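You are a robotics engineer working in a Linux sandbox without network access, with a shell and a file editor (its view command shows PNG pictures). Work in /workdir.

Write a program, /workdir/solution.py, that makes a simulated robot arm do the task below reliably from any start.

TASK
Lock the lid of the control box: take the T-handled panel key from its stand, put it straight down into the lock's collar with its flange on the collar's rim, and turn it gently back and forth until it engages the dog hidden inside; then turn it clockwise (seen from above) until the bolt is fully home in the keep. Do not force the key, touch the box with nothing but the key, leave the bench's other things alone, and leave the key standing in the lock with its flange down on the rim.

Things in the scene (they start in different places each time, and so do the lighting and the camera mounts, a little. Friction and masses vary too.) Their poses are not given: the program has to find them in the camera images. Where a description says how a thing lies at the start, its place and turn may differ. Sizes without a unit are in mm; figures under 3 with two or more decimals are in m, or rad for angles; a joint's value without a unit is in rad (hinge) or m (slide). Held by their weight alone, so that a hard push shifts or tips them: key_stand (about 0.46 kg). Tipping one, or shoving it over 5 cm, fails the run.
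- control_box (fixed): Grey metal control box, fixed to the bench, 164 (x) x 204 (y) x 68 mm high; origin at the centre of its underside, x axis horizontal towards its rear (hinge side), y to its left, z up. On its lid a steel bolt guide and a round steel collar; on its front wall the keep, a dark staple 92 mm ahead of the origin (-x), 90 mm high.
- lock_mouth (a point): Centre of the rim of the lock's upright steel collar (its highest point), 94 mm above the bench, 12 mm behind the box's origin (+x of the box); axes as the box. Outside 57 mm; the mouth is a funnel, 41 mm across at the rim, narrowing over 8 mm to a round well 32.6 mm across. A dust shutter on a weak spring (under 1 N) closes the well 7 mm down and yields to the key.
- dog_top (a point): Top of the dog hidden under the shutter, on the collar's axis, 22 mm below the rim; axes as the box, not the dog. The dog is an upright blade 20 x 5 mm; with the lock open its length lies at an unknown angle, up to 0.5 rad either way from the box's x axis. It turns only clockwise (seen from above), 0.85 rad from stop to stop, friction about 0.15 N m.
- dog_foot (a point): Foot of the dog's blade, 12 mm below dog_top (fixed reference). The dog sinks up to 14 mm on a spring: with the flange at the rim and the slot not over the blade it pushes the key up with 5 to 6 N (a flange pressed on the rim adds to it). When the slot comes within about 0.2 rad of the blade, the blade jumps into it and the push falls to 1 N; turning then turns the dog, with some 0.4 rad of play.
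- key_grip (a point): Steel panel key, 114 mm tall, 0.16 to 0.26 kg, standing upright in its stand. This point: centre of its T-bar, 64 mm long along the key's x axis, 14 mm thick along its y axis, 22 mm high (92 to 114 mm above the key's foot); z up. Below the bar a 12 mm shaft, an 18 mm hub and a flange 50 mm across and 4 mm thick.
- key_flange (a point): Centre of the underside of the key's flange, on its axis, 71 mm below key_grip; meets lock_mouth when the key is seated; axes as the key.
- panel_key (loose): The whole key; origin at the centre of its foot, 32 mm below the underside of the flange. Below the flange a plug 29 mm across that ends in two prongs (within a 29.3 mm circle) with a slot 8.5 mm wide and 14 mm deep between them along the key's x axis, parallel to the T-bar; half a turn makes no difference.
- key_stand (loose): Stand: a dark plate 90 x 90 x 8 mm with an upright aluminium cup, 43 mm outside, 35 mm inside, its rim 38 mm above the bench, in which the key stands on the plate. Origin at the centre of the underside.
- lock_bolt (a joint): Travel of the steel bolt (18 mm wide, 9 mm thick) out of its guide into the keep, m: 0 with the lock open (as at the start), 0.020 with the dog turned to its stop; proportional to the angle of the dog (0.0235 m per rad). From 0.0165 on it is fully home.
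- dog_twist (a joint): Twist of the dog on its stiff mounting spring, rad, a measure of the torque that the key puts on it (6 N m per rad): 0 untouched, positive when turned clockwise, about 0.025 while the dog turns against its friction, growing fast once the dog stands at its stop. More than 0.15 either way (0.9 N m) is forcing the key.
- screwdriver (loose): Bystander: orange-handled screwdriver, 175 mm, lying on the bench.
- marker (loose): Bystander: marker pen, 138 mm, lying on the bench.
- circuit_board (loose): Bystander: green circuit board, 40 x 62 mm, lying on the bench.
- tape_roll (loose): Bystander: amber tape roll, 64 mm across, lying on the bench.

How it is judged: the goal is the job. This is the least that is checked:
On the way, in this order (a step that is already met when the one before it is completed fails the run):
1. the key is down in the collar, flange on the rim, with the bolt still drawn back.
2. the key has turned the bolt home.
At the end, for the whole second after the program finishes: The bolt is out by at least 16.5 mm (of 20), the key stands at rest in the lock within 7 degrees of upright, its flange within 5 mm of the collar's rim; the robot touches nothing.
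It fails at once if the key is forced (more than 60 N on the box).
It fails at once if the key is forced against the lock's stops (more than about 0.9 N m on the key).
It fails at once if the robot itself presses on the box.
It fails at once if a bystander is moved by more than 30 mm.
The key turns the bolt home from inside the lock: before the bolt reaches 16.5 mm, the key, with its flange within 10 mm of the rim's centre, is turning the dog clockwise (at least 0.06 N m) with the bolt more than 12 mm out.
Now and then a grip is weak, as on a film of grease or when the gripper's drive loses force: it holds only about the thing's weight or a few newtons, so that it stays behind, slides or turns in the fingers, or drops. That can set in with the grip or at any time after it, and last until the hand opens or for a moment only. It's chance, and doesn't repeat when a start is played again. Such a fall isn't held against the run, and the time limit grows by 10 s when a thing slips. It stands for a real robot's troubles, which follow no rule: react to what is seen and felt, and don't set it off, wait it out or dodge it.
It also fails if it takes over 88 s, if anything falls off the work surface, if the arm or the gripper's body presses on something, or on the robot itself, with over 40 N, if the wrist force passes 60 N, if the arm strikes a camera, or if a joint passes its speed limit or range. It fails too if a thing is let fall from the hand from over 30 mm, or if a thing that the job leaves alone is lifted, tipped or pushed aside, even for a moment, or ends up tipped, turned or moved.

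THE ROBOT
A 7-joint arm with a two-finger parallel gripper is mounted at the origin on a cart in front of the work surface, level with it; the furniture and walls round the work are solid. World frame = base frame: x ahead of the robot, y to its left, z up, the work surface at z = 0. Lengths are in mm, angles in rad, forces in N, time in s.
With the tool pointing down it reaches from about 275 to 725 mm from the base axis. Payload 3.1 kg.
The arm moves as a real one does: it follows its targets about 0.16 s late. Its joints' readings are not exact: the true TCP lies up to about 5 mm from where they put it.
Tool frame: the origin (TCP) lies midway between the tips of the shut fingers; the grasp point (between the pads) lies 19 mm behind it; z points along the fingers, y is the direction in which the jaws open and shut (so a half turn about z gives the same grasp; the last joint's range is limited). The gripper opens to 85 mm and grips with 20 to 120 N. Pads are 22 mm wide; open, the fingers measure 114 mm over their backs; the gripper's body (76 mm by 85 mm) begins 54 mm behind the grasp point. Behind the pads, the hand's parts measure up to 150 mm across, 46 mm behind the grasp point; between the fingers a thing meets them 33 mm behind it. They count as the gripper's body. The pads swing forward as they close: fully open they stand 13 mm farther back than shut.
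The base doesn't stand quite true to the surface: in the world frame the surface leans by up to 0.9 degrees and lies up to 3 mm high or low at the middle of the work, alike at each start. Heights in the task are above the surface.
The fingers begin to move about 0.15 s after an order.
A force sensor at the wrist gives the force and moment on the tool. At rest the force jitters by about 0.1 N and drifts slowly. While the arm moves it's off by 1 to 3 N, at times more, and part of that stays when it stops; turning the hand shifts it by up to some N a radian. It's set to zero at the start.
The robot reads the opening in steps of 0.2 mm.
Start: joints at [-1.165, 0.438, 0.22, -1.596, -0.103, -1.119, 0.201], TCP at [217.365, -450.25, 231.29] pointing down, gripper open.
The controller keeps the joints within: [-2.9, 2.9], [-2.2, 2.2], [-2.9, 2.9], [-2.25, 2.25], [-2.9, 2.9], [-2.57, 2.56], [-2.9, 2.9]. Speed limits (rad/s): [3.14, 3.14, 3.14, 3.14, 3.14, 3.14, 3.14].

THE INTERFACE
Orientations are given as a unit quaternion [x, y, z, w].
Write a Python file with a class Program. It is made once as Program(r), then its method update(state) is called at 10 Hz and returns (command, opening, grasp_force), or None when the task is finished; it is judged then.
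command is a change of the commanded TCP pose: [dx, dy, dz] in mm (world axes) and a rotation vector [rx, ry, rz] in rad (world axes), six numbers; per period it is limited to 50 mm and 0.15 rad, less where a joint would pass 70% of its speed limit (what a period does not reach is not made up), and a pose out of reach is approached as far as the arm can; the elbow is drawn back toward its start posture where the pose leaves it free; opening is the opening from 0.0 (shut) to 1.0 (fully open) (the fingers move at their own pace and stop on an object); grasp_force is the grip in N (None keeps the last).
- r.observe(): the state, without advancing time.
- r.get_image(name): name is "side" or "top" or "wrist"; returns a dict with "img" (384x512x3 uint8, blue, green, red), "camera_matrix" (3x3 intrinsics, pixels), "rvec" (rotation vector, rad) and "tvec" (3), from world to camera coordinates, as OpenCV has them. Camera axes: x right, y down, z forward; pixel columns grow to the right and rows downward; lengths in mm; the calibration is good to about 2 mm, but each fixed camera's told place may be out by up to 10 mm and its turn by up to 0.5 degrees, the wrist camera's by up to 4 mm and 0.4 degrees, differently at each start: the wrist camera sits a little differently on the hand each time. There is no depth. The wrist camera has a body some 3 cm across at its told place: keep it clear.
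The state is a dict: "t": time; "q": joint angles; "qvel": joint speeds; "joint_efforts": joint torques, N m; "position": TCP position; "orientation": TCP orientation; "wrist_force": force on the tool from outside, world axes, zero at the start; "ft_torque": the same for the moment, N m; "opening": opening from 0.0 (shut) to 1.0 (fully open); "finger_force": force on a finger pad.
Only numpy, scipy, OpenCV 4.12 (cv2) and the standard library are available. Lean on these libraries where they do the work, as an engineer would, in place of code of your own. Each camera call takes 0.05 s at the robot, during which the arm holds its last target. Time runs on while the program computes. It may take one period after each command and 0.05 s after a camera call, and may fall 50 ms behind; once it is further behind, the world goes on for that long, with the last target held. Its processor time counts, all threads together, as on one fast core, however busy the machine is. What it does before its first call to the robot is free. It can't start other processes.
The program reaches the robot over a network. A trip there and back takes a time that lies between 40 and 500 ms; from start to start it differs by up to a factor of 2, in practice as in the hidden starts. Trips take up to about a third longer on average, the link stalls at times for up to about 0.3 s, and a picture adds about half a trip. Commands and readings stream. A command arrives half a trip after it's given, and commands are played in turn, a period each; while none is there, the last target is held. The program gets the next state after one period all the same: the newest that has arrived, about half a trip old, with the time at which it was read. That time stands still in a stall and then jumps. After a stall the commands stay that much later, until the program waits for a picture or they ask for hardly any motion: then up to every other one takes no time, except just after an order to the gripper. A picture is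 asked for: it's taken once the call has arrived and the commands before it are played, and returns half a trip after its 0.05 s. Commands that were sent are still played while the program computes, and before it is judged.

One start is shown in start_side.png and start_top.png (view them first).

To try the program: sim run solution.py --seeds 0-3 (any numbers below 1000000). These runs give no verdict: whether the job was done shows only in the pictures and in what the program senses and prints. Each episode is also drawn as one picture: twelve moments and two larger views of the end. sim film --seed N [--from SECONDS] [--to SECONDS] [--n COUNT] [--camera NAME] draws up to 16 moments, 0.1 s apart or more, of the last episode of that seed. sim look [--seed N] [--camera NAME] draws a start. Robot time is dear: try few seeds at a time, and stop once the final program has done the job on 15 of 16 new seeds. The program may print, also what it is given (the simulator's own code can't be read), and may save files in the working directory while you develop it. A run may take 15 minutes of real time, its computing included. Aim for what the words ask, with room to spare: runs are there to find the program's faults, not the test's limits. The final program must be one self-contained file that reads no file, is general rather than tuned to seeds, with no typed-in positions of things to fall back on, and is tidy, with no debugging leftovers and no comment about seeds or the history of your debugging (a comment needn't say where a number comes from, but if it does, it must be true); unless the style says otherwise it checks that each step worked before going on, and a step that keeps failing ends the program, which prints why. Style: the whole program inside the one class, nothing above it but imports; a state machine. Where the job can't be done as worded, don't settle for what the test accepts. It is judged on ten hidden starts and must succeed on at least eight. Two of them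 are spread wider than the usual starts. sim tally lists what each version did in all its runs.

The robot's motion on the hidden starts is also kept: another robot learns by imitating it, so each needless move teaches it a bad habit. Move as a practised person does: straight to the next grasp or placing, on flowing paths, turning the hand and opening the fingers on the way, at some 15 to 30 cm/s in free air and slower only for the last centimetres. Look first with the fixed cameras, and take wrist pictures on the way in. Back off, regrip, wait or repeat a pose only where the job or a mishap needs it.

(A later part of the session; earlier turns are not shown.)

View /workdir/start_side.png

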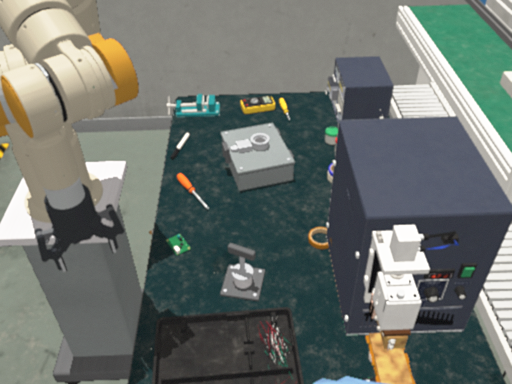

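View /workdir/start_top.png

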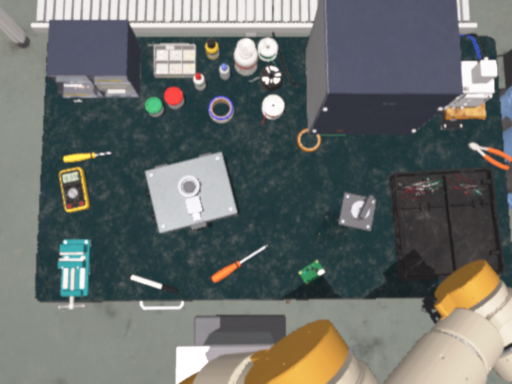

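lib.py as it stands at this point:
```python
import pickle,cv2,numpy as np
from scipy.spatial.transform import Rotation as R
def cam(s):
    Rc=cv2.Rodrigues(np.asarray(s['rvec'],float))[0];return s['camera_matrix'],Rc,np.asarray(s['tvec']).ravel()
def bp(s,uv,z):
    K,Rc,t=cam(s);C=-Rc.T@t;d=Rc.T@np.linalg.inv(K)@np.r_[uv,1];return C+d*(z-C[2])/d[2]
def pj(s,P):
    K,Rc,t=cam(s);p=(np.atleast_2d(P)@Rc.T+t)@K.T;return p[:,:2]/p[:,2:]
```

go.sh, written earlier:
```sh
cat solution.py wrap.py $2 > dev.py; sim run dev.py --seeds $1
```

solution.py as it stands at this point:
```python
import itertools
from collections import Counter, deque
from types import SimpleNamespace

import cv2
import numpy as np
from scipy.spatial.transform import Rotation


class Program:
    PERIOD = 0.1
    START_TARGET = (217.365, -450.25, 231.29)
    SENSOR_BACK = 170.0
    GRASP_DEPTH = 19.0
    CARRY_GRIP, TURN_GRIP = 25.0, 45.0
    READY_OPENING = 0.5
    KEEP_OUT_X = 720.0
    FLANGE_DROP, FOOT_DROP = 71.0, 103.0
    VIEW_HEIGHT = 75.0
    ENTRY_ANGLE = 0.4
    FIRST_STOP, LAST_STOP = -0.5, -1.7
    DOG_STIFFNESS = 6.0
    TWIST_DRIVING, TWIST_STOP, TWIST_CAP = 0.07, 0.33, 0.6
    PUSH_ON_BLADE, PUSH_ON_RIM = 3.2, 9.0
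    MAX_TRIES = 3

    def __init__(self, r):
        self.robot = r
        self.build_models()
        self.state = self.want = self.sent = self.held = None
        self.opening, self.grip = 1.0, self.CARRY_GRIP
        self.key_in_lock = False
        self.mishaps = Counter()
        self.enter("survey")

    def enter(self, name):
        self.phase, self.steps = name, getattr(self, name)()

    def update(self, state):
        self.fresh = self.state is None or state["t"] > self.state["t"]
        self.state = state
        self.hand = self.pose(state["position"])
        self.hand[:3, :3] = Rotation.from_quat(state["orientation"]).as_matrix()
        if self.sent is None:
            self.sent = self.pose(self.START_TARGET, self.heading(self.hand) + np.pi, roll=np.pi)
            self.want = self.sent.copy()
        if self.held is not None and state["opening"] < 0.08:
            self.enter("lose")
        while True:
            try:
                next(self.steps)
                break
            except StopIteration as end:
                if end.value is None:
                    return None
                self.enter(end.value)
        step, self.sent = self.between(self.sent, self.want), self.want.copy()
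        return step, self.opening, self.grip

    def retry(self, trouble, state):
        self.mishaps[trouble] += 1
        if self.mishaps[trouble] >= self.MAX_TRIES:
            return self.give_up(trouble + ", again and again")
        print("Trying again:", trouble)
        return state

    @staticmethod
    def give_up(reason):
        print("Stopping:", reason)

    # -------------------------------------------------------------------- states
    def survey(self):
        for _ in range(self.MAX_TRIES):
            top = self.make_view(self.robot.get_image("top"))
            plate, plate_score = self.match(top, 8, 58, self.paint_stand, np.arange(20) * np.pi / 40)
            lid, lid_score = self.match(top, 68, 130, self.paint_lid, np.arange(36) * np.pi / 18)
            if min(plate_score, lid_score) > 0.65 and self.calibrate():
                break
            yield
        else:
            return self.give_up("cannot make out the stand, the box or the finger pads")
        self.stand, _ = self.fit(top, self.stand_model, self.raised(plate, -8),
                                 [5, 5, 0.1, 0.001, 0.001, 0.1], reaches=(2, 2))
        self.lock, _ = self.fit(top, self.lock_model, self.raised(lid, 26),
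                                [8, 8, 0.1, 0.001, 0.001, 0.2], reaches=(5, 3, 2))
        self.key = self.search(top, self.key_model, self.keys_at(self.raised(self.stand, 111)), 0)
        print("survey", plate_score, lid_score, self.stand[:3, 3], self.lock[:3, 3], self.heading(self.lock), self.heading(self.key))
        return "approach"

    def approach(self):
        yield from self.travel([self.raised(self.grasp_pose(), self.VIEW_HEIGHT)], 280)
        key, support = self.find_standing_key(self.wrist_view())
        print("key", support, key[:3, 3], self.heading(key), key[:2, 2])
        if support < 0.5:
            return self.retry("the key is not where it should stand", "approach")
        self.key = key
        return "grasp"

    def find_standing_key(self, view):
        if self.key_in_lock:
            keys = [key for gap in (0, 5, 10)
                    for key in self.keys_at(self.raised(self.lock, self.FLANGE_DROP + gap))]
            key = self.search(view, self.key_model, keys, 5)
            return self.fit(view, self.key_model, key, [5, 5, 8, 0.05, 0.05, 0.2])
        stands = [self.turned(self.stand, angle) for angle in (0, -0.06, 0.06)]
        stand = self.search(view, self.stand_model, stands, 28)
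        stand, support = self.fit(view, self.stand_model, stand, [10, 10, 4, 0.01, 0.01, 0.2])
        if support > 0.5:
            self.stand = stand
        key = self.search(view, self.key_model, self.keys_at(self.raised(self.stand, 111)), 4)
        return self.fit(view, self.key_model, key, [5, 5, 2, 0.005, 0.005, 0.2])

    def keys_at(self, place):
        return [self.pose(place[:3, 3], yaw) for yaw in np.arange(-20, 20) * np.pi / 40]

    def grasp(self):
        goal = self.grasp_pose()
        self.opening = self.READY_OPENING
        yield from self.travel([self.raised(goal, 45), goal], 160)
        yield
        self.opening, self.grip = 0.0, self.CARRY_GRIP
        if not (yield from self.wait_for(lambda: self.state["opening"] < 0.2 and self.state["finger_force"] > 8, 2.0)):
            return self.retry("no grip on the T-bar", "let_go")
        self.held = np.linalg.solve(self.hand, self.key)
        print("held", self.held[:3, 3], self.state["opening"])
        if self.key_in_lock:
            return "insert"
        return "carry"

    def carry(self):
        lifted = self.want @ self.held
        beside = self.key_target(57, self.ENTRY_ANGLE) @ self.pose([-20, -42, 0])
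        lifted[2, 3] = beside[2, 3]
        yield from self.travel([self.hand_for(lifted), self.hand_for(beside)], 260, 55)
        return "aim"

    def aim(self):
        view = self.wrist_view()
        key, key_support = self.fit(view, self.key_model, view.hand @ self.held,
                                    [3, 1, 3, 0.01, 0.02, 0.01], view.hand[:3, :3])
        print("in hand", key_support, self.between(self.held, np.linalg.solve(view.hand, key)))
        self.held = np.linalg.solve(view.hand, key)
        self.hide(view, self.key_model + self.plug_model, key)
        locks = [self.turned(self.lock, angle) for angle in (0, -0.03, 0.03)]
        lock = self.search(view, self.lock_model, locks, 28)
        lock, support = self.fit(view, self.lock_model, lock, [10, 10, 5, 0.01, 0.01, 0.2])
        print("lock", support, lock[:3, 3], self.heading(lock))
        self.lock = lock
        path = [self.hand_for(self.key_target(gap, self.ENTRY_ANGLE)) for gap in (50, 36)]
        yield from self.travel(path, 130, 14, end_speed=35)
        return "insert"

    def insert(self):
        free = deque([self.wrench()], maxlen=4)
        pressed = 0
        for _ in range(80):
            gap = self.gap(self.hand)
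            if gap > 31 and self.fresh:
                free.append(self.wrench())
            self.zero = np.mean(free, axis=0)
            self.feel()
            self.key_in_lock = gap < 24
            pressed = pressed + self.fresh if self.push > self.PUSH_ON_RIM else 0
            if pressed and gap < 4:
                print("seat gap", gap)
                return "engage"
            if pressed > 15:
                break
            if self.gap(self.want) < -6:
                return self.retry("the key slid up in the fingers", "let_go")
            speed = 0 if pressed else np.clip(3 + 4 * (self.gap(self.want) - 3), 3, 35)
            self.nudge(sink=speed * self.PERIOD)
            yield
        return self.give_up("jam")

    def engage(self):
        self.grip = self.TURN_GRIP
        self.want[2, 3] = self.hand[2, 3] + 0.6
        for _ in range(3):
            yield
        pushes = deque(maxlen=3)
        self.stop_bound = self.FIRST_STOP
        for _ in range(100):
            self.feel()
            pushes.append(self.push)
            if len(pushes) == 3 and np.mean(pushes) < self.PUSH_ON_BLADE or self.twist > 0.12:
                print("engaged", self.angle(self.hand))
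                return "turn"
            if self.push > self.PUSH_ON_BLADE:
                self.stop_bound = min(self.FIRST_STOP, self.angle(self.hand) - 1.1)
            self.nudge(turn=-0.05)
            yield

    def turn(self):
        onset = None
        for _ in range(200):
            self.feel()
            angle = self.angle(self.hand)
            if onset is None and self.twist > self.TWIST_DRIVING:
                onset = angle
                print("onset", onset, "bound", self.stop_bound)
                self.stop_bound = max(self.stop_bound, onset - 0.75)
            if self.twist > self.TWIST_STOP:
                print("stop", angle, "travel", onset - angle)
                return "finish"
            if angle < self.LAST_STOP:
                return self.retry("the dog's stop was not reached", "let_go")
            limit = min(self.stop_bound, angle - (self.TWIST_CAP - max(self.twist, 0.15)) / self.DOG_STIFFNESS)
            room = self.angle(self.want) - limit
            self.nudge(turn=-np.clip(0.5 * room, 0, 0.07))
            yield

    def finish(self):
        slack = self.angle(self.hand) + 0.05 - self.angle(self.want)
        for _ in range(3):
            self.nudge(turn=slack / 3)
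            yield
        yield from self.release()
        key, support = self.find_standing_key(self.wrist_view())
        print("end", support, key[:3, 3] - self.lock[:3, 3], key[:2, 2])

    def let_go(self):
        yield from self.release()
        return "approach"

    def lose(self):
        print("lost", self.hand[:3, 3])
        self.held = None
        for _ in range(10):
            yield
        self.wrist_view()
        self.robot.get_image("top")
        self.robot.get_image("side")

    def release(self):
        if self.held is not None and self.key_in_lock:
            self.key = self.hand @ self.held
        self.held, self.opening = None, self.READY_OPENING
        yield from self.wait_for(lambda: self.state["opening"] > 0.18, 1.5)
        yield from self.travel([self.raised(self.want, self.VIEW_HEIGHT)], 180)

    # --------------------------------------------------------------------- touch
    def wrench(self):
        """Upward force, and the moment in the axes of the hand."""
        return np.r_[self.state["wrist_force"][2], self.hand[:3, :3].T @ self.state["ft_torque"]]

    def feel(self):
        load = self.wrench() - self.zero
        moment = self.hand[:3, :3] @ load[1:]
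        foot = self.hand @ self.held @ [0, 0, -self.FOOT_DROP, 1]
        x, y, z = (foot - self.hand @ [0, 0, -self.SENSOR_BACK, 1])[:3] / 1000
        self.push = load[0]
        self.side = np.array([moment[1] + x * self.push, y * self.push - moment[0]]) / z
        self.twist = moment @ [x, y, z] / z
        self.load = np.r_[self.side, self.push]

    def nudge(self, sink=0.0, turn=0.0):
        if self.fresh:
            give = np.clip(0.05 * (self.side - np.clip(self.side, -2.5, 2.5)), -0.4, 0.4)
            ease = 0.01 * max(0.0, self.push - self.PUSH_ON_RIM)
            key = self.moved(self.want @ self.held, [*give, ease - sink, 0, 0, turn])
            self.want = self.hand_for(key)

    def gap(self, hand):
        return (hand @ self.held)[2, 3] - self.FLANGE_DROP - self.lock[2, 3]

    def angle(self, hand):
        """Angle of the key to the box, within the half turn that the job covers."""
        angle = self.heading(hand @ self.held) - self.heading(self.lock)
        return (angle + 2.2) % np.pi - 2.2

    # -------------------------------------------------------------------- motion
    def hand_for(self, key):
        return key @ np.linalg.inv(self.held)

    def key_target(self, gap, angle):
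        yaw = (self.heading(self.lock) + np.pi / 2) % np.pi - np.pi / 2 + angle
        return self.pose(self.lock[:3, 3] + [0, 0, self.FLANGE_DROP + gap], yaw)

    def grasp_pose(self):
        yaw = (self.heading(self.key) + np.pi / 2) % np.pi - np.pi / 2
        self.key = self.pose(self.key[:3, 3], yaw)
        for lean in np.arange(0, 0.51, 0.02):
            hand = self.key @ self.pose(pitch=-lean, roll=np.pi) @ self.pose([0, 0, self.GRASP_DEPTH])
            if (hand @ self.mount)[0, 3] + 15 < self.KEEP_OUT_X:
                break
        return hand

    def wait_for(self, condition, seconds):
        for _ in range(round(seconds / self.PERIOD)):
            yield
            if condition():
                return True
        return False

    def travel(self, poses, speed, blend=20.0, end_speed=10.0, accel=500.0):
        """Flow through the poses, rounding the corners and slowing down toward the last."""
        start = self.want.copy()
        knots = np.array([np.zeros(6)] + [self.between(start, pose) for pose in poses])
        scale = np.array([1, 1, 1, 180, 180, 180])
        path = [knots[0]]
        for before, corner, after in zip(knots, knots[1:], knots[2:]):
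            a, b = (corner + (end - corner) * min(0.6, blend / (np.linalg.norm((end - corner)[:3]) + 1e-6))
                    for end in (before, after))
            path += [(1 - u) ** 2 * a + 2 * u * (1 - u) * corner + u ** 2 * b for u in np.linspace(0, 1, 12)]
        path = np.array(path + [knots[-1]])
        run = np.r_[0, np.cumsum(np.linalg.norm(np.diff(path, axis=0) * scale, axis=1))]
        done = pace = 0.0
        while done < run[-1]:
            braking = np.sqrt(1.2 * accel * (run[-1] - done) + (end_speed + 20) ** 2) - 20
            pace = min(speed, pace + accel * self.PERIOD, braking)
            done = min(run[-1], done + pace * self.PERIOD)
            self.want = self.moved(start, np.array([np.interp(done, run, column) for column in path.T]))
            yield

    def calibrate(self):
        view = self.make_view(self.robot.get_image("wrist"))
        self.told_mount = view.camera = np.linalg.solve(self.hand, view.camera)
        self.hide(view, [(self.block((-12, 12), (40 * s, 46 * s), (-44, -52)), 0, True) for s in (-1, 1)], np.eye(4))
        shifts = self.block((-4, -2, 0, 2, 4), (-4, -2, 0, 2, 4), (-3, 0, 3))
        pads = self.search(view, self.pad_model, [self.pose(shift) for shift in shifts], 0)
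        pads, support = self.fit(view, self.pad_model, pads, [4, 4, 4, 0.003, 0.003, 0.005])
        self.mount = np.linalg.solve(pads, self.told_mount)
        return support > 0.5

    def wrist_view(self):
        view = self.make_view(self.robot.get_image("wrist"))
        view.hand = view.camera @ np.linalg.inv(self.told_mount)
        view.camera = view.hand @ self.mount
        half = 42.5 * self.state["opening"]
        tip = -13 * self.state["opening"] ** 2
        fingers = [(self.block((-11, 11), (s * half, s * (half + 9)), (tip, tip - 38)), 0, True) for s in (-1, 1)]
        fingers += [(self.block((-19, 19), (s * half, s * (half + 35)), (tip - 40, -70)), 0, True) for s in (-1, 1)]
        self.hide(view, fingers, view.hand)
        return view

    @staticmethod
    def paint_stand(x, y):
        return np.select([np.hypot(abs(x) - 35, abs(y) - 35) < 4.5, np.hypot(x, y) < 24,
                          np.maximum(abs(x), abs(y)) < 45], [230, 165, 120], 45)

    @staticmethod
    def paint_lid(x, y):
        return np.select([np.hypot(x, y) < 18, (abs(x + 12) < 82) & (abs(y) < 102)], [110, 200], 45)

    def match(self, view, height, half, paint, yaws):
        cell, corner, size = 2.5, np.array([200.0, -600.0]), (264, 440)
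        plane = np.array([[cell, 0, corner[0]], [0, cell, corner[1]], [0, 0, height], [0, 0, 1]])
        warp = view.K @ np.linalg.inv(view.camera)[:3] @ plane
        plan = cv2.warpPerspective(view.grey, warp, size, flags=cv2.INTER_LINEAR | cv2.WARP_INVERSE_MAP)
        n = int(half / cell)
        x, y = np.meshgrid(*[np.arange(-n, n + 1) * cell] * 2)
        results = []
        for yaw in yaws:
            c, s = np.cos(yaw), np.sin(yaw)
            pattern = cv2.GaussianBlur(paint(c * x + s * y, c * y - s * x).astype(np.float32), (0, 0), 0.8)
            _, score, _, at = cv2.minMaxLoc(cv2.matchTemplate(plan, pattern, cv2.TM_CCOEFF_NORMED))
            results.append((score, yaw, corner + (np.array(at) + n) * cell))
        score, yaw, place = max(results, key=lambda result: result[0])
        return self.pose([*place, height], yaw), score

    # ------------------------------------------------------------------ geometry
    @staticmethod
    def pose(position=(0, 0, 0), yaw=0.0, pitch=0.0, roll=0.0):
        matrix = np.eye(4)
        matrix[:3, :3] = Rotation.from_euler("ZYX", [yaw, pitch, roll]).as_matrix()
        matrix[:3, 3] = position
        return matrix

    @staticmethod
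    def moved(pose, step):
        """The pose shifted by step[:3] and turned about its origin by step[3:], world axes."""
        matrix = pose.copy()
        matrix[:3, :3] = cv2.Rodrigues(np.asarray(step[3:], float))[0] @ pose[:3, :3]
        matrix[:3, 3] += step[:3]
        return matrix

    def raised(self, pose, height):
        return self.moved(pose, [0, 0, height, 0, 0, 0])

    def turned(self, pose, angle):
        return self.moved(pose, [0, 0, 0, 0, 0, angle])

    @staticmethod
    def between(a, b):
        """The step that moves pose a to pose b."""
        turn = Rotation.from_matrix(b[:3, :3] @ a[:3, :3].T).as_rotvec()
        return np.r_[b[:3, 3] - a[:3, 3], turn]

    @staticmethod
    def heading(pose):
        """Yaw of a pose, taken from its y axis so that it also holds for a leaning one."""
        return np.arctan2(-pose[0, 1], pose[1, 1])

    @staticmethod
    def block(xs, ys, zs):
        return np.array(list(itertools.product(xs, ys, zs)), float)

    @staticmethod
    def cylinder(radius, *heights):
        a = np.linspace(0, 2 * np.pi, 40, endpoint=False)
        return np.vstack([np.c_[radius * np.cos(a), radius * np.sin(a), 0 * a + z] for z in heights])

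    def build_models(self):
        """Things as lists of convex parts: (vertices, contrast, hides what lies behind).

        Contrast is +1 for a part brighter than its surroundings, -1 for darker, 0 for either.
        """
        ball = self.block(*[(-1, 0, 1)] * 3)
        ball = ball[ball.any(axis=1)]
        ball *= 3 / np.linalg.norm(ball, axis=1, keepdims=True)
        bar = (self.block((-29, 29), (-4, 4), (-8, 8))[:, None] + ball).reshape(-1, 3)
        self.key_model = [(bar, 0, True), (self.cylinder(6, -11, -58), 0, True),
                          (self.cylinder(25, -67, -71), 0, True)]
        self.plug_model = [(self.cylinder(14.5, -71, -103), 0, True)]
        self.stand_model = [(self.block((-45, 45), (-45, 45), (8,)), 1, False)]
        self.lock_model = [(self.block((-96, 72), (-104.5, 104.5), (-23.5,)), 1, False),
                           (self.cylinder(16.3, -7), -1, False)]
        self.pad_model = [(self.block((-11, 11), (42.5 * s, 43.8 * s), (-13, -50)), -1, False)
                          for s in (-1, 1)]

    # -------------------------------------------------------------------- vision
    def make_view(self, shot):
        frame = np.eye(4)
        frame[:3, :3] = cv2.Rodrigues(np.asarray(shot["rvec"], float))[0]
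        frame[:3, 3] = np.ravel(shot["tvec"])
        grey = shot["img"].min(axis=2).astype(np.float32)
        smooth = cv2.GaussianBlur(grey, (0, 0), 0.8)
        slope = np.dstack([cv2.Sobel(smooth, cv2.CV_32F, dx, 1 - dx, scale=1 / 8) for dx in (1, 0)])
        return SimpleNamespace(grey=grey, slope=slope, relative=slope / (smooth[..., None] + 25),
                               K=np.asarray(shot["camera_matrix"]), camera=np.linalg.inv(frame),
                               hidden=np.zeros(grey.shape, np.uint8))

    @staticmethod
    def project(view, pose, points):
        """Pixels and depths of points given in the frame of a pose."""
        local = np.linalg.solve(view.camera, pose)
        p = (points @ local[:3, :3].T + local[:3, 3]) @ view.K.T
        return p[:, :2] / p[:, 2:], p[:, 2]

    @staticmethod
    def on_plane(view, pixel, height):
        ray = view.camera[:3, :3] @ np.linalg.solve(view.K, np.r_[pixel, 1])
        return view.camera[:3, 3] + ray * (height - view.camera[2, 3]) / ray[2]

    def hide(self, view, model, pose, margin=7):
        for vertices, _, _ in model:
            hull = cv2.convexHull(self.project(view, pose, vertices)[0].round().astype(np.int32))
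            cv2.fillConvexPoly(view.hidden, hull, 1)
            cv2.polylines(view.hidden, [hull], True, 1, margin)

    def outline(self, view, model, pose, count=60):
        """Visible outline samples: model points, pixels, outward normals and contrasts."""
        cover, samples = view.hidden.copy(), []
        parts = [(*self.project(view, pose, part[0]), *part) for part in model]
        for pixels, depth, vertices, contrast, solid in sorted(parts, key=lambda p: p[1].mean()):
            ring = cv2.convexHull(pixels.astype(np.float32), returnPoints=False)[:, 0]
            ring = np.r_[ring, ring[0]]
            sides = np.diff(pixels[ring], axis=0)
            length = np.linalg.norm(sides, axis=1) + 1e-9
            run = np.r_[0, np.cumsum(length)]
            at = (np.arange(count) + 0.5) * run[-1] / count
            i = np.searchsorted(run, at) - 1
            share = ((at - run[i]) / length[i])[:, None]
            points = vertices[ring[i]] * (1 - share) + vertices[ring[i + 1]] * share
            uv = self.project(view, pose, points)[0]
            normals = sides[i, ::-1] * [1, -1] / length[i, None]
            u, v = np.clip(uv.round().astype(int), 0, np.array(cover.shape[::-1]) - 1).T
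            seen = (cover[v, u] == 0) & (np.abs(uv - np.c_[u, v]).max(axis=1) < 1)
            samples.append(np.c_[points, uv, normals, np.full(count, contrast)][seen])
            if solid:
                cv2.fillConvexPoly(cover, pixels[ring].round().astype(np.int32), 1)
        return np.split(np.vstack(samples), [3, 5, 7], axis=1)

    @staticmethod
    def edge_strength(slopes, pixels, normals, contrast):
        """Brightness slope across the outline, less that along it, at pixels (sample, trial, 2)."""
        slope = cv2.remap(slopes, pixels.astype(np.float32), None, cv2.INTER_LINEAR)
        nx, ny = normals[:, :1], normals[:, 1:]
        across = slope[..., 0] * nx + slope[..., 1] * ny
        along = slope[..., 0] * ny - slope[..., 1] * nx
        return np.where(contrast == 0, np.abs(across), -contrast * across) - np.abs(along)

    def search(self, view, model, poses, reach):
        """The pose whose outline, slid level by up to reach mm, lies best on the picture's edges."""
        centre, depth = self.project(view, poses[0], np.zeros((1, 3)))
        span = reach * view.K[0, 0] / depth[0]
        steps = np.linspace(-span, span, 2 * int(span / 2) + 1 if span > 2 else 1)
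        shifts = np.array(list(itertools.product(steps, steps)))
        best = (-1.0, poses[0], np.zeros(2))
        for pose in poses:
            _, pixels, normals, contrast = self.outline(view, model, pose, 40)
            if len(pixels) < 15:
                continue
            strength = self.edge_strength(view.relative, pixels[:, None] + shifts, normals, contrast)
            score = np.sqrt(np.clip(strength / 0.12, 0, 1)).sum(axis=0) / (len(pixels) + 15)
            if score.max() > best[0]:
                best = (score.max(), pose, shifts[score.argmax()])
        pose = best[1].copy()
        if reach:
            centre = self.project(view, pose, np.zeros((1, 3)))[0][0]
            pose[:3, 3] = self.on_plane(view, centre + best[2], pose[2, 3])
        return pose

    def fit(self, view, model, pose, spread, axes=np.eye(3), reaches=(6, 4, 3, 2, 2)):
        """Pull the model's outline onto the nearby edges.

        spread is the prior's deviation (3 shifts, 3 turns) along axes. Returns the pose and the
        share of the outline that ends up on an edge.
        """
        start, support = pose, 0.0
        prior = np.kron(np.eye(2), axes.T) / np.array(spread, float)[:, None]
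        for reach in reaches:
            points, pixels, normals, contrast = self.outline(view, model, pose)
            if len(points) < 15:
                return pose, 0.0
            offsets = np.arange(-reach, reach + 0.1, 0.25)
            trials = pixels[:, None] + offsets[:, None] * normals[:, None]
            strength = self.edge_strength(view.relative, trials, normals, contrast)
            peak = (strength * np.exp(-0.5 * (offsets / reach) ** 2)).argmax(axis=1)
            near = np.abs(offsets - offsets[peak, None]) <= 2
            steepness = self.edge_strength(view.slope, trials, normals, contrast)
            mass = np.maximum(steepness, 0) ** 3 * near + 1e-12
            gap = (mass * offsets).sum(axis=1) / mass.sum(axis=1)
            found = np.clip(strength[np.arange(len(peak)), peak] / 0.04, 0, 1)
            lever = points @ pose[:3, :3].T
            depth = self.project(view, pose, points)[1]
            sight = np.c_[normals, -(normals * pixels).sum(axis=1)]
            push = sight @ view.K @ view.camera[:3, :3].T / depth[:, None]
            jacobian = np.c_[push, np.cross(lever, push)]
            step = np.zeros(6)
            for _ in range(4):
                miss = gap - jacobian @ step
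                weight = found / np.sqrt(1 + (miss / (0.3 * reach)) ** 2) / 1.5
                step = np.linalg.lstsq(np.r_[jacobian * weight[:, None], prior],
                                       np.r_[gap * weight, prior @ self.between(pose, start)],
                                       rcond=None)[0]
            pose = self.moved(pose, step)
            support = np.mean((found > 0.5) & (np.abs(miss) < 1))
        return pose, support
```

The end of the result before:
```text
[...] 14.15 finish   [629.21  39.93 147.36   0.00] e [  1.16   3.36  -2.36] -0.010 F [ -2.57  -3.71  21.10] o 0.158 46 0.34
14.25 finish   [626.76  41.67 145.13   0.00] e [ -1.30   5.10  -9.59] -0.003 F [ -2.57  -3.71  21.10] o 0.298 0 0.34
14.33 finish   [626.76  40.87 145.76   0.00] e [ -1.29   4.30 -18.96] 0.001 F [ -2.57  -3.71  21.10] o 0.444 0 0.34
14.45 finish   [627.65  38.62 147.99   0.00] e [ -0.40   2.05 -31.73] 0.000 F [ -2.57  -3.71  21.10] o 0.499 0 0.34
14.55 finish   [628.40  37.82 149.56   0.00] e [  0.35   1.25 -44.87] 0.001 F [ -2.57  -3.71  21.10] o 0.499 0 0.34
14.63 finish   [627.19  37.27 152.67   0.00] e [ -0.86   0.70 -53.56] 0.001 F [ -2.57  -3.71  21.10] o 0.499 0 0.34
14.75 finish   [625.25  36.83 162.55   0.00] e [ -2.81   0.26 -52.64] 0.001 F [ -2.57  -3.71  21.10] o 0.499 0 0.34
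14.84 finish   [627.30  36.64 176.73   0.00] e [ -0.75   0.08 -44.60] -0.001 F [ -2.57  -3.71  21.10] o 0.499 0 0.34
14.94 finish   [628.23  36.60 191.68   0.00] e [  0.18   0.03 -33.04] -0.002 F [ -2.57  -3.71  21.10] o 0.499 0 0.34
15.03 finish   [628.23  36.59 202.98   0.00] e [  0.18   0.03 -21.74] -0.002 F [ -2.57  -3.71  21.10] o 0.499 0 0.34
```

```bash
cd /workdir; cat > j.py <<'E'
import sys
from lib import *
np.set_printoptions(suppress=True,linewidth=220,formatter={'float':lambda x:'%7.1f'%x})
log,shots,fits=pickle.load(open('data/run_%s.pkl'%sys.argv[1],'rb'))
t0,t1=float(sys.argv[2]),float(sys.argv[3])
for a,l in zip(log,log[1:]):
    st=l['st']
    if t0<=st['t']<=t1: print('%5.2f'%st['t'],(st['q']-a['st']['q'])*1000,st['joint_efforts'][:6],(l['hand']-l['want'])[:3,3],'%.1f'%st['wrist_force'][2])
print(log[-1]['st']['q'])
E
python3 j.py 33444 8.2 15
```

View /workdir/pics/film_12_0.png

```text
 8.24 [    4.6     5.5    -7.6    -2.0     1.9     8.9    -2.0] [   14.7   -58.5    -9.0    12.4     1.5     3.3] [    0.3    -0.3    14.5] -1.8
 8.33 [    3.4     4.3    -5.7    -1.7     1.5     6.7    -1.4] [   15.1   -58.2    -9.6    12.4     1.5     3.4] [    0.1    -0.1    13.6] -1.8
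 8.44 [    3.8     4.8    -6.7    -1.8     1.6     8.1    -1.5] [   15.2   -57.2    -9.8    12.1     1.6     3.4] [    0.1    -0.0    11.5] -2.0
 8.54 [    3.5     4.8    -6.3    -1.8     1.5     7.9    -1.3] [   15.2   -57.9    -9.7    12.1     1.6     3.4] [    0.1    -0.0     8.8] -2.0
 8.65 [    3.6     5.1    -6.7    -1.8     1.4     7.9    -1.4] [   15.4   -60.2    -9.3    12.5     1.8     3.2] [    0.0    -0.2     5.6] -2.5
 8.73 [    2.6     3.1    -4.5    -0.6     1.5     4.6    -1.2] [   15.3   -60.9    -9.4    12.6     1.8     3.2] [   -0.0    -0.1     3.8] -1.7
 8.85 [    3.3     2.9    -5.6     0.0     2.3     4.3    -1.8] [   15.3   -59.9    -9.5    14.0     1.9     3.2] [   -0.1    -0.1     2.2] -2.1
 8.95 [    2.5     1.7    -4.3     0.0     2.0     2.2    -1.7] [   15.4   -59.4    -9.5    17.6     1.9     3.2] [   -0.4    -0.1     1.4] -1.8
 9.05 [    2.4     0.7    -3.9     0.5     2.0     1.4    -1.6] [   15.7   -56.2    -9.6    22.7     2.2     3.2] [   -0.5    -0.2     1.3] 3.6
 9.15 [    2.3     0.3    -3.6     0.6     1.7     1.2    -1.6] [   15.4   -52.1    -9.8    27.4     2.6     3.0] [   -0.5    -0.3    -0.6] 10.1
 9.23 [    1.9     0.4    -2.9     0.9     1.6     0.6    -1.4] [   15.3   -50.4    -9.8    26.2     2.7     3.0] [   -0.4    -0.3    -0.6] 11.9
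 9.35 [    2.4     0.8    -4.0     1.8     2.4     0.4    -1.9] [   15.4   -49.8    -9.8    25.5     2.6     3.3] [   -0.3    -0.4    -0.6] 14.7
 9.44 [    1.7     0.5    -2.8     1.4     1.9     0.0    -1.5] [   15.1   -52.8    -9.5    26.5     2.7     2.3] [   -0.3    -0.4    -0.7] 13.2
 9.53 [    1.3     0.3    -2.2     1.2     2.1    -0.1    -1.6] [   15.8   -54.4    -9.6    27.4     2.5     0.9] [   -0.3    -0.4    -0.6] 8.1
 9.65 [    1.9     0.3    -3.3     1.3     2.7     0.1    -2.0] [   16.4   -52.3    -9.7    29.4     2.4    -0.0] [   -0.4    -0.4    -0.6] 3.5
 9.75 [    3.1     1.3    -5.1     3.1     3.7    -0.3     8.7] [   20.6   -54.0   -12.8    31.1     2.8    -1.4] [   -0.3    -0.5    -0.6] 4.5
 9.85 [    7.4     2.6   -10.9     6.3     7.2     0.1    31.9] [   17.4   -56.5   -11.0    29.4     2.2    -2.0] [    0.1    -0.2    -0.6] 4.0
 9.95 [    8.6     2.6   -12.5     6.0     7.4    -0.1    40.2] [   16.1   -56.3   -10.8    29.7     2.3    -2.2] [    0.2    -0.0    -0.6] 4.1
10.05 [    8.5     2.6   -12.6     5.9     7.5    -0.0    43.3] [   16.0   -56.1   -10.8    29.7     2.2    -2.4] [    0.3     0.1    -0.6] 4.0
10.13 [    6.8     2.2   -10.2     4.9     6.2    -0.0    37.0] [   15.9   -56.2   -10.9    29.7     2.2    -2.7] [    0.3     0.1    -0.6] 3.8
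10.25 [    9.1     3.1   -13.7     6.8     8.3    -0.0    52.4] [   15.9   -56.2   -11.2    29.7     2.2    -3.3] [    0.5     0.3    -0.5] 5.0
10.33 [    6.2     2.2    -9.4     4.7     5.6    -0.9    37.7] [   15.9   -56.4   -11.3    29.6     2.3    -2.7] [    0.4     0.2    -0.5] 4.5
10.45 [    8.3     3.1   -12.6     6.4     7.6    -0.9    53.0] [   16.0   -56.4   -11.4    29.6     2.3    -2.7] [    0.3     0.1    -0.5] 4.7
10.55 [    6.7     2.6   -10.3     5.4     6.0    -0.8    45.7] [   16.3   -56.5   -11.3    29.6     2.5    -2.7] [    0.4    -0.1    -0.5] 5.4
10.65 [    6.5     2.7    -9.8     5.3     6.0    -0.9    45.1] [   16.3   -56.6   -11.5    29.5     2.5    -2.7] [    0.4    -0.1    -0.5] 5.9
10.73 [    5.2     2.2    -7.8     4.3     4.7    -0.9    37.8] [   16.0   -56.5   -11.7    29.6     2.6    -2.7] [    0.4    -0.1    -0.5] 5.5
10.85 [    6.9     3.0   -10.4     6.0     6.5    -1.4    54.2] [   16.2   -56.5   -12.0    29.6     2.6    -2.7] [    0.3    -0.1    -0.4] 5.4
10.95 [    6.2     2.8    -9.3     5.5     6.0    -1.4    51.4] [   17.5   -55.4   -13.3    30.3     2.7    -2.7] [    0.3    -0.1    -0.4] 5.6
11.04 [    6.7     3.2   -10.2     6.2     6.5    -1.7    54.6] [   16.6   -56.1   -12.8    29.9     2.6    -2.7] [    0.3    -0.1    -0.4] 6.2
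11.15 [    8.1     4.1   -12.4     7.8     7.9    -2.3    68.5] [   16.0   -56.5   -12.7    29.6     2.6    -2.7] [    0.3    -0.1    -0.4] 5.9
11.23 [    6.1     3.2    -9.2     6.0     6.0    -1.9    53.9] [   15.9   -56.6   -12.8    29.6     2.5    -2.7] [    0.2    -0.0    -0.4] 6.7
11.32 [    6.4     3.5    -9.8     6.5     6.4    -2.3    59.8] [   15.9   -56.6   -13.0    29.6     2.5    -2.6] [    0.2     0.1    -0.4] 6.8
11.45 [    8.1     4.8   -12.6     8.8     8.4    -3.3    81.9] [   15.8   -56.7   -13.2    29.5     2.5    -2.7] [    0.3     0.2    -0.4] 6.3
11.55 [    6.1     3.8    -9.5     7.0     6.4    -2.8    65.8] [   15.7   -56.9   -13.3    29.4     2.5    -2.6] [    0.3     0.3    -0.4] 7.3
11.65 [    5.3     3.4    -8.2     6.4     5.5    -2.7    61.1] [   14.3   -58.4   -12.3    28.6     2.3    -2.6] [    0.4     0.5    -0.4] 8.5
11.74 [    3.0     2.1    -4.4     3.9     2.9    -1.9    43.7] [   13.5   -59.3   -11.7    28.0     2.2    -2.5] [    0.5     0.6    -0.4] 8.0
11.85 [    0.8     0.8    -0.9     1.7     0.5    -1.2    33.7] [   12.4   -58.8    -9.7    28.2     1.7    -2.6] [    0.5     0.6    -0.4] 8.3
11.95 [   -0.0    -0.0     0.0     0.1     0.0    -0.1    18.3] [    3.4   -64.2     0.9    25.5    -0.9    -2.8] [    0.5     0.6    -0.4] 7.2
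12.05 [   -0.3    -0.1     1.1     0.1    -0.5    -0.5    11.1] [   -7.1   -72.2     4.8    20.3    -4.6    -2.6] [    0.5     0.9    -0.4] 8.4
12.15 [   -0.1    -0.1     3.0    -0.0    -3.5    -1.3    11.1] [  -12.4   -75.7     4.5    17.4    -3.0    -2.0] [    0.6     1.5    -0.4] 10.3
12.25 [   -0.2    -0.0     1.9    -0.0    -2.2    -1.0    15.9] [  -15.3   -76.6     5.5    16.6    -3.0    -1.8] [    0.6     1.9    -0.4] 11.4
12.34 [   -0.1    -0.0     1.4    -0.0    -1.6    -0.8    16.1] [  -15.3   -78.0     6.1    15.9    -2.7    -1.7] [    0.5     2.4    -0.4] 11.8
12.44 [   -1.2    -0.1     2.1     0.0    -1.4    -0.7    15.8] [  -14.6   -81.5     6.2    13.9    -3.0    -1.5] [    0.7     2.5    -0.5] 13.1
12.54 [   -1.5    -0.1     2.7     0.0    -1.9    -0.8    13.3] [  -14.7   -85.7     5.9    11.4    -3.0    -1.3] [    0.8     2.6    -0.6] 14.3
12.64 [   -1.6    -0.1     2.6     0.0    -1.8    -0.8    12.9] [  -14.7   -89.3     5.8     9.1    -3.1    -1.1] [    1.1     2.7    -0.7] 15.8
12.74 [   -1.4    -0.2     2.4    -0.2    -1.7    -0.6    13.5] [  -14.8   -92.4     5.7     9.6    -3.2    -1.0] [    1.3     2.7    -0.9] 18.1
12.85 [   -1.3    -0.2     2.2    -0.4    -1.7    -0.5    15.2] [  -15.2   -96.1     5.8     8.7    -3.1    -1.0] [    1.4     2.7    -1.1] 20.8
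12.95 [   -1.2    -0.2     2.0    -0.3    -1.5    -0.5    13.7] [  -15.5  -100.6     5.9     8.0    -3.1    -1.0] [    1.6     2.7    -1.3] 23.2
13.03 [   -1.1    -0.2     1.7    -0.4    -1.3    -0.3    10.7] [  -15.5  -104.7     5.9     7.4    -3.1    -1.0] [    1.7     2.6    -1.5] 25.9
13.13 [   -1.3    -0.5     2.1    -0.8    -1.4    -0.2    12.8] [  -15.5  -101.7     5.8     7.3    -3.2    -1.1] [    1.8     2.6    -1.7] 24.9
13.25 [   -1.4    -0.7     2.4    -1.3    -1.6     0.0    14.5] [  -15.6  -102.9     5.6     7.7    -3.2    -1.4] [    1.8     2.7    -1.8] 23.0
13.35 [   -1.2    -0.6     2.1    -1.1    -1.4     0.0    11.8] [  -15.7  -103.7     5.5     7.8    -3.2    -1.6] [    1.8     2.8    -2.0] 21.7
13.42 [   -0.8    -0.5     1.4    -0.8    -1.0     0.0     7.7] [  -15.6  -104.1     5.3     8.0    -3.2    -1.7] [    1.8     2.9    -2.1] 20.5
13.54 [   -1.4    -0.8     2.6    -1.3    -1.7    -0.1    14.3] [  -15.8  -105.1     5.4     8.1    -3.2    -1.9] [    1.8     3.0    -2.2] 18.6
13.64 [   -1.2    -0.6     2.3    -1.0    -1.5    -0.1    10.4] [  -15.8  -105.8     5.3     8.3    -3.2    -2.1] [    1.8     3.1    -2.3] 16.9
13.74 [   -1.4    -0.7     2.5    -1.2    -1.7    -0.1     8.8] [  -16.0  -106.5     5.3     8.3    -3.3    -2.2] [    1.7     3.3    -2.4] 16.2
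13.85 [   -2.4    -1.2     4.4    -2.2    -3.2     0.2     2.7] [  -17.9  -109.0     6.9     7.2    -3.6    -2.0] [    1.7     3.3    -2.4] 14.9
13.95 [   -4.4    -2.3     7.6    -4.1    -5.2     0.7   -12.3] [  -16.7  -108.7     5.4     7.4    -3.5    -1.1] [    1.7     3.4    -2.4] 12.8
14.05 [   -5.0    -2.7     8.6    -5.0    -5.8     0.4   -19.3] [  -16.1  -108.6     4.7     7.6    -3.5    -0.1] [    1.4     3.4    -2.4] 10.7
14.15 [   -4.5    -2.3     7.4    -4.3    -4.8     0.4   -14.8] [  -14.4  -107.2     3.0     8.6    -3.3     0.6] [    1.2     3.4    -2.4] 9.3
14.25 [   -2.1     0.5     5.7    -5.2     0.0    -0.7    -4.4] [  -20.0  -123.5     2.2    12.9    -6.7     0.8] [   -1.3     5.1    -9.6] -0.8
14.33 [   -2.6    -2.2     3.8    -2.8    -4.3    -0.1    -1.1] [  -20.1  -119.8     1.3    13.2    -5.5     0.7] [   -1.3     4.3   -19.0] 0.1
14.45 [   -5.0    -4.4     3.8    -2.1    -4.2    -0.1    -0.0] [  -17.1  -113.9     3.0    11.8    -5.6     0.6] [   -0.4     2.0   -31.7] -0.3
14.55 [   -3.5    -3.1     3.7    -1.1    -2.3    -0.1     0.0] [  -17.3  -122.0     3.5    15.8    -5.6    -4.1] [    0.3     1.2   -44.9] -0.8
14.63 [   -2.7    -5.2     4.1     0.1    -1.4    -8.3    -0.0] [  -17.8  -125.1     3.7    32.5    -5.5    -4.0] [   -0.9     0.7   -53.6] -1.0
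14.75 [   -3.9   -12.5     8.1     8.2    -0.7   -26.3     0.0] [  -18.5  -127.7     3.9    38.3    -5.9    -3.9] [   -2.8     0.3   -52.6] -1.2
14.84 [   -3.5   -14.6     8.0    17.8    -0.8   -28.1     0.0] [  -18.1  -115.9     3.8    31.3    -5.6    -3.7] [   -0.7     0.1   -44.6] -0.9
14.94 [   -3.8   -15.4     9.3    18.8    -0.6   -32.0    -0.0] [  -17.9  -109.1     3.7    30.8    -5.7    -3.4] [    0.2     0.0   -33.0] -0.1
[   -0.0     0.7     0.3    -1.2    -0.2    -1.3     1.2]
```

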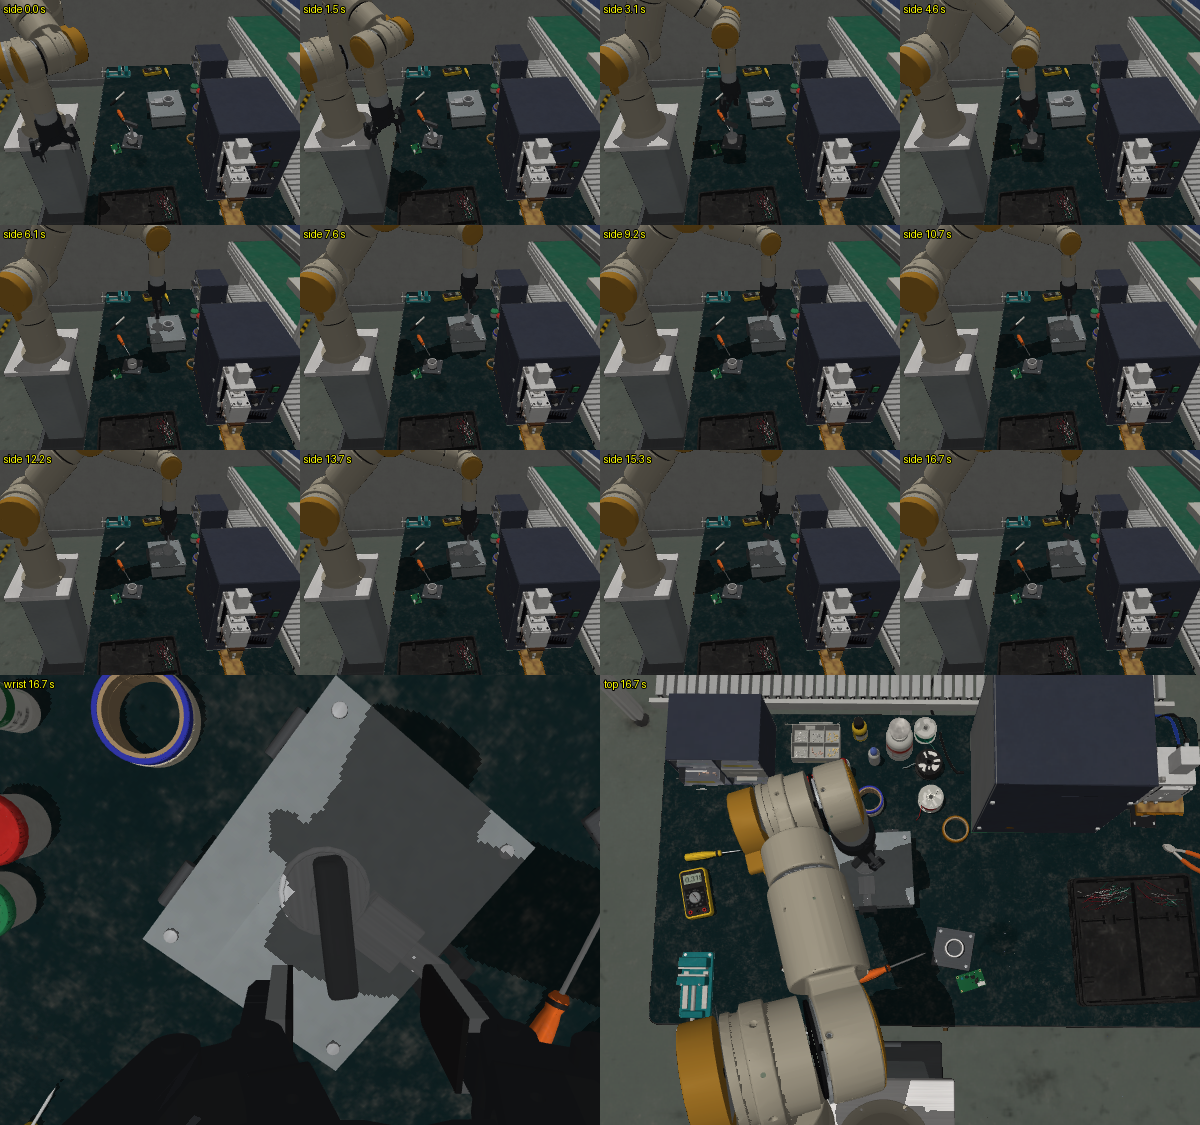

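```bash
cd /workdir; python3 - <<'E'
s=open('solution.py').read()
s=s.replace('(-23.5,)','(-26,)')
a=s.index('    def insert(self):');b=s.index('    def finish(self):')
s=s[:a]+'''    def insert(self):
        free = deque([self.zero if self.key_in_lock else self.wrench()], maxlen=4)
        pressed = 0
        for _ in range(80):
            gap = self.gap(self.hand)
            if gap > 31 and self.fresh:
                free.append(self.wrench())
            self.zero = np.mean(free, axis=0)
            self.feel()
            self.key_in_lock = gap < 24
            pressed = pressed + self.fresh if self.push > self.PUSH_ON_RIM else 0
            if pressed and gap < 4:
                print("seat gap", gap)
                return "engage"
            if pressed > 15:
                break
            if self.gap(self.want) < -6:
                return self.retry("the key slid up in the fingers", "let_go")
            speed = 0 if pressed else np.clip(3 + 4 * (self.gap(self.want) - 2), 3, 35)
            self.nudge(sink=speed * self.PERIOD)
            yield
        return self.give_up("jam")

    def engage(self):
        self.grip = self.TURN_GRIP
        self.want[2, 3] = self.hand[2, 3] + self.RIM_RELIEF
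        self.stop_bound = self.FIRST_STOP
        self.quiet_angle = self.angle(self.hand)
        pushes = deque([self.push] * 3, maxlen=3)
        for end, lead in [(-0.8, 0.25), (self.ENTRY_ANGLE + 0.1, 0.14)] * 2:
            sense = np.sign(end)
            for _ in range(100):
                yield
                self.feel()
                angle = self.angle(self.hand)
                pushes.append(self.push)
                if np.mean(pushes) < self.PUSH_ON_BLADE or abs(self.twist) > 0.11:
                    print("engaged", angle)
                    return "turn"
                if self.push > self.PUSH_ON_BLADE and not self.dog_moved:
                    self.stop_bound = min(self.FIRST_STOP, angle - 1.12)
                if self.twist < self.TWIST_DRIVING:
                    self.quiet_angle = angle
                if sense * (angle - end) > -0.02:
                    break
                room = min(sense * (end - self.angle(self.want)), lead - abs(self.angle(self.want) - angle))
                self.nudge(turn=sense * np.clip(room, 0, 0.05))
        return self.retry("the key does not engage the dog", "let_go")

    def turn(self):
        first_try, driving = not self.dog_moved, False
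        for _ in range(200):
            self.feel()
            angle = self.angle(self.hand)
            driving = driving or self.twist > self.TWIST_DRIVING
            if driving:
                self.dog_moved = True
            else:
                self.quiet_angle = angle
            swept = self.quiet_angle - angle
            if self.twist > (self.TWIST_STOP if swept > 0.82 else self.TWIST_FIRM):
                print("stop", angle, "swept", swept, "bound", self.stop_bound)
                if first_try and swept < 0.78:
                    return self.retry("the dog jammed short of its stop", "let_go")
                return "finish"
            if angle < self.LAST_STOP:
                return self.retry("the dog's stop was not reached", "let_go")
            spring = (self.TWIST_CAP - max(self.twist, 0.15)) / self.DOG_STIFFNESS
            limit = min(max(self.stop_bound, self.quiet_angle - 0.84), angle - spring)
            room = self.angle(self.want) - limit
            self.nudge(turn=-np.clip(0.6 * room, 0, 0.06))
            yield
        return self.retry("the dog's stop was not reached", "let_go")

'''+s[b:]
s=s.replace('TWIST_DRIVING, TWIST_STOP, TWIST_CAP = 0.07, 0.33, 0.6','TWIST_DRIVING, TWIST_STOP, TWIST_FIRM, TWIST_CAP = 0.07, 0.33, 0.45, 0.7\n    RIM_RELIEF = 1.5')
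s=s.replace('self.key_in_lock = False','self.key_in_lock = self.dog_moved = False')
s=s.replace('''        yield
        self.opening, self.grip = 0.0''','''        yield
        self.zero = self.wrench() - [2.1, 0, 0, 0]
        self.opening, self.grip = 0.0''')
s=s.replace('''            self.nudge(turn=slack / 3)''','''            self.feel()
            self.nudge(turn=slack / 3)''')
open('solution.py','w').write(s)
E
sh go.sh 1-6
```

```text
seed 1: ran (19.02 s, 0.06 s of it while the program computed)
  peaks (forces smoothed over 0.04 s; joint_speed as a share of its limit): {'wrist_N': 14.91, 'joint_speed': 0.23}
  printed:
    id 35870
    survey 0.8722006678581238 0.9629613757133484 [ 476.635 -305.767   -0.   ] [531.458 107.902  94.001] 0.524677240677858 0.8639379797371929
    0.0 approach | key 0.813953488372093 [ 481.535 -326.734  106.314] 0.3001752472237648 [ 0.002 -0.001]
    2.9 grasp | held [  1.183   0.064 -19.123] 0.1599765807962529
    5.0 carry | 7.6 aim | in hand 0.7761194029850746 [ 0.153  0.166  0.379  0.007 -0.016 -0.001]
    lock 1.0 [538.621  90.614  95.582] 0.5277453833025632
    8.3 insert | seat gap -0.5627638874928493
    10.8 engage | engaged 0.0961568872639007
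    11.8 turn | stop -1.3362073855749137 swept 0.9871102519477377 bound -0.9239023562990898
    15.9 finish | end 0.6944444444444444 [ 1.363 -0.28  71.852] [ 0.039 -0.036]
seed 2: ran (19.77 s, 0.05 s of it while the program computed)
  peaks (forces smoothed over 0.04 s; joint_speed as a share of its limit): {'wrist_N': 15.48, 'joint_speed': 0.18}
  printed:
    id 27921
    survey 0.9034562706947327 0.9103782176971436 [ 509.553 -138.102    0.   ] [538.567 179.27   94.002] -0.08092656023166431 0.39269908169872414
    0.0 approach | key 0.746031746031746 [ 499.239 -147.203  107.677] 0.3292958541689768 [ 0.001 -0.004]
    3.0 grasp | held [  0.369  -0.011 -19.024] 0.1599765807962529
    5.0 carry | 7.0 aim | in hand 0.835820895522388 [ 0.62   0.442  0.224  0.002 -0.011  0.002]
    lock 0.9905660377358491 [530.994 169.388  96.688] -0.07471175433039101
    8.0 insert | seat gap -1.3122405133592991
    10.8 engage | engaged -0.3697422233832861
    12.8 turn | stop -1.6563012832171395 swept 0.9621709636586557 bound -1.3854514389537738
    16.6 finish | end 0.7678571428571429 [ 0.592 -0.143 71.63 ] [ 0.005 -0.039]
seed 3: ran (20.06 s, 0.06 s of it while the program computed)
  peaks (forces smoothed over 0.04 s; joint_speed as a share of its limit): {'wrist_N': 29.53, 'joint_speed': 0.23}
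  printed:
    id 42667
    survey 0.8804092407226562 0.948566734790802 [ 657.223 -293.293    0.   ] [624.157 -55.883  94.001] 0.01844892947646682 0.6283185307179586
    0.0 approach | key 0.7622950819672131 [ 654.758 -291.844  106.844] 0.6184733492423529 [ 0.001 -0.005]
    3.4 grasp | held [  0.103   0.271 -18.939] 0.1599765807962529
    5.3 carry | 7.1 aim | in hand 0.782608695652174 [ 0.608  0.128  0.344  0.003 -0.009  0.001]
    lock 0.9803921568627451 [623.452 -53.675  93.401] 0.015175849389838786
    8.2 insert | seat gap -0.33774796719073663
    10.7 engage | engaged -0.625700400650377
    13.3 turn | stop -1.518475438090565 swept 0.9941033737976352 bound -1.6974562829767361
    16.5 finish | end 0.6481481481481481 [ 0.538  1.533 71.46 ] [ 0.025 -0.061]
seed 4: ran (18.93 s, 0.07 s of it while the program computed)
  peaks (forces smoothed over 0.04 s; joint_speed as a share of its limit): {'wrist_N': 32.7, 'joint_speed': 0.21}
  printed:
    id 34829
    survey 0.8641660809516907 0.934727132320404 [ 676.463 -206.358   -0.   ] [618.448 101.83   94.001] -0.2662573768753105 -0.3141592653589793
    0.0 approach | key 0.8956521739130435 [ 686.614 -215.424  105.805] -0.3571864088454841 [ 0.    -0.005]
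    3.1 grasp | held [  0.45   -0.022 -18.952] 0.1599765807962529
    5.2 carry | 7.3 aim | in hand 0.8571428571428571 [ 1.865  0.273 -1.833  0.001 -0.014  0.001]
    lock 0.95 [626.393  96.426  96.773] -0.25202270407801725
    8.5 insert | seat gap -0.8279264266017208
    11.1 engage | engaged -0.610668433399556
    13.5 turn | stop -1.4652047170654048 swept 0.8891860274182561 bound -1.6960186896471487
    15.7 finish | end 0.8617021276595744 [ 1.982  1.09  71.707] [ 0.011 -0.011]
seed 5: ran (22.92 s, 0.07 s of it while the program computed)
  peaks (forces smoothed over 0.04 s; joint_speed as a share of its limit): {'wrist_N': 15.4, 'joint_speed': 0.7}
  printed:
    id 37254
    survey 0.9072315692901611 0.9626389145851135 [410.781 -98.487  -0.   ] [598.37   73.021  94.001] -0.38735263370359235 -0.0
    0.0 approach | key 0.8016528925619835 [ 409.878 -104.535  107.987] 0.05408513846975694 [-0.    -0.004]
    2.8 grasp | held [  0.242  -0.127 -18.978] 0.1599765807962529
    4.8 carry | 6.6 aim | in hand 0.7230769230769231 [ 1.167  0.538 -1.034  0.005 -0.015  0.003]
    lock 1.0 [599.916  69.175  95.482] -0.3813785024041208
    7.5 insert | seat gap -0.6568807095008822
    10.0 engage | engaged -0.698921113640516
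    13.7 turn | Trying again: the dog's stop was not reached
    16.5 let_go | 17.8 approach | key 0.0 [599.916  69.175 166.482] -1.5707963267948963 [ 0. -0.]
    Trying again: the key is not where it should stand
    20.5 approach | key 0.0 [599.916  69.175 166.482] -1.5707963267948963 [ 0. -0.]
    Trying again: the key is not where it should stand
    20.9 approach | key 0.0 [599.916  69.175 166.482] -1.5707963267948963 [ 0. -0.]
    Stopping: the key is not where it should stand, again and again
seed 6: ran (20.93 s, 0.07 s of it while the program computed)
  peaks (forces smoothed over 0.04 s; joint_speed as a share of its limit): {'wrist_N': 15.1, 'joint_speed': 0.18}
  printed:
    id 70482
    survey 0.8760193586349487 0.957184910774231 [ 618.337 -298.024   -0.   ] [615.259  31.249  94.002] -0.21791812810650923 0.3141592653589793
    0.0 approach | key 0.9274193548387096 [ 614.667 -301.248  105.506] 0.29357377467961226 [ 0.001 -0.004]
    2.9 grasp | held [  0.242   0.315 -19.024] 0.1599765807962529
    4.8 carry | 6.9 aim | in hand 0.8387096774193549 [ 0.535  0.212  0.366  0.006 -0.017  0.001]
    lock 1.0 [614.734  28.978  95.019] -0.21745871044235512
    7.9 insert | seat gap -1.7792084091991
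    10.7 engage | engaged -0.442258121930851
    12.9 turn | stop -1.3482173925098653 swept 1.2000720679739774 bound -1.5139747221896007
    17.6 finish | end 0.7818181818181819 [ 1.669 -0.693 70.788] [ 0.006 -0.046]
seed 1 drawn, picture: /workdir/pics/film_18_1.png
seed 2 drawn, picture: /workdir/pics/film_18_2.png
seed 3 drawn, picture: /workdir/pics/film_18_3.png
seed 4 drawn, picture: /workdir/pics/film_18_4.png
seed 5 drawn, picture: /workdir/pics/film_18_5.png
seed 6 drawn, picture: /workdir/pics/film_18_6.png
6 run
```

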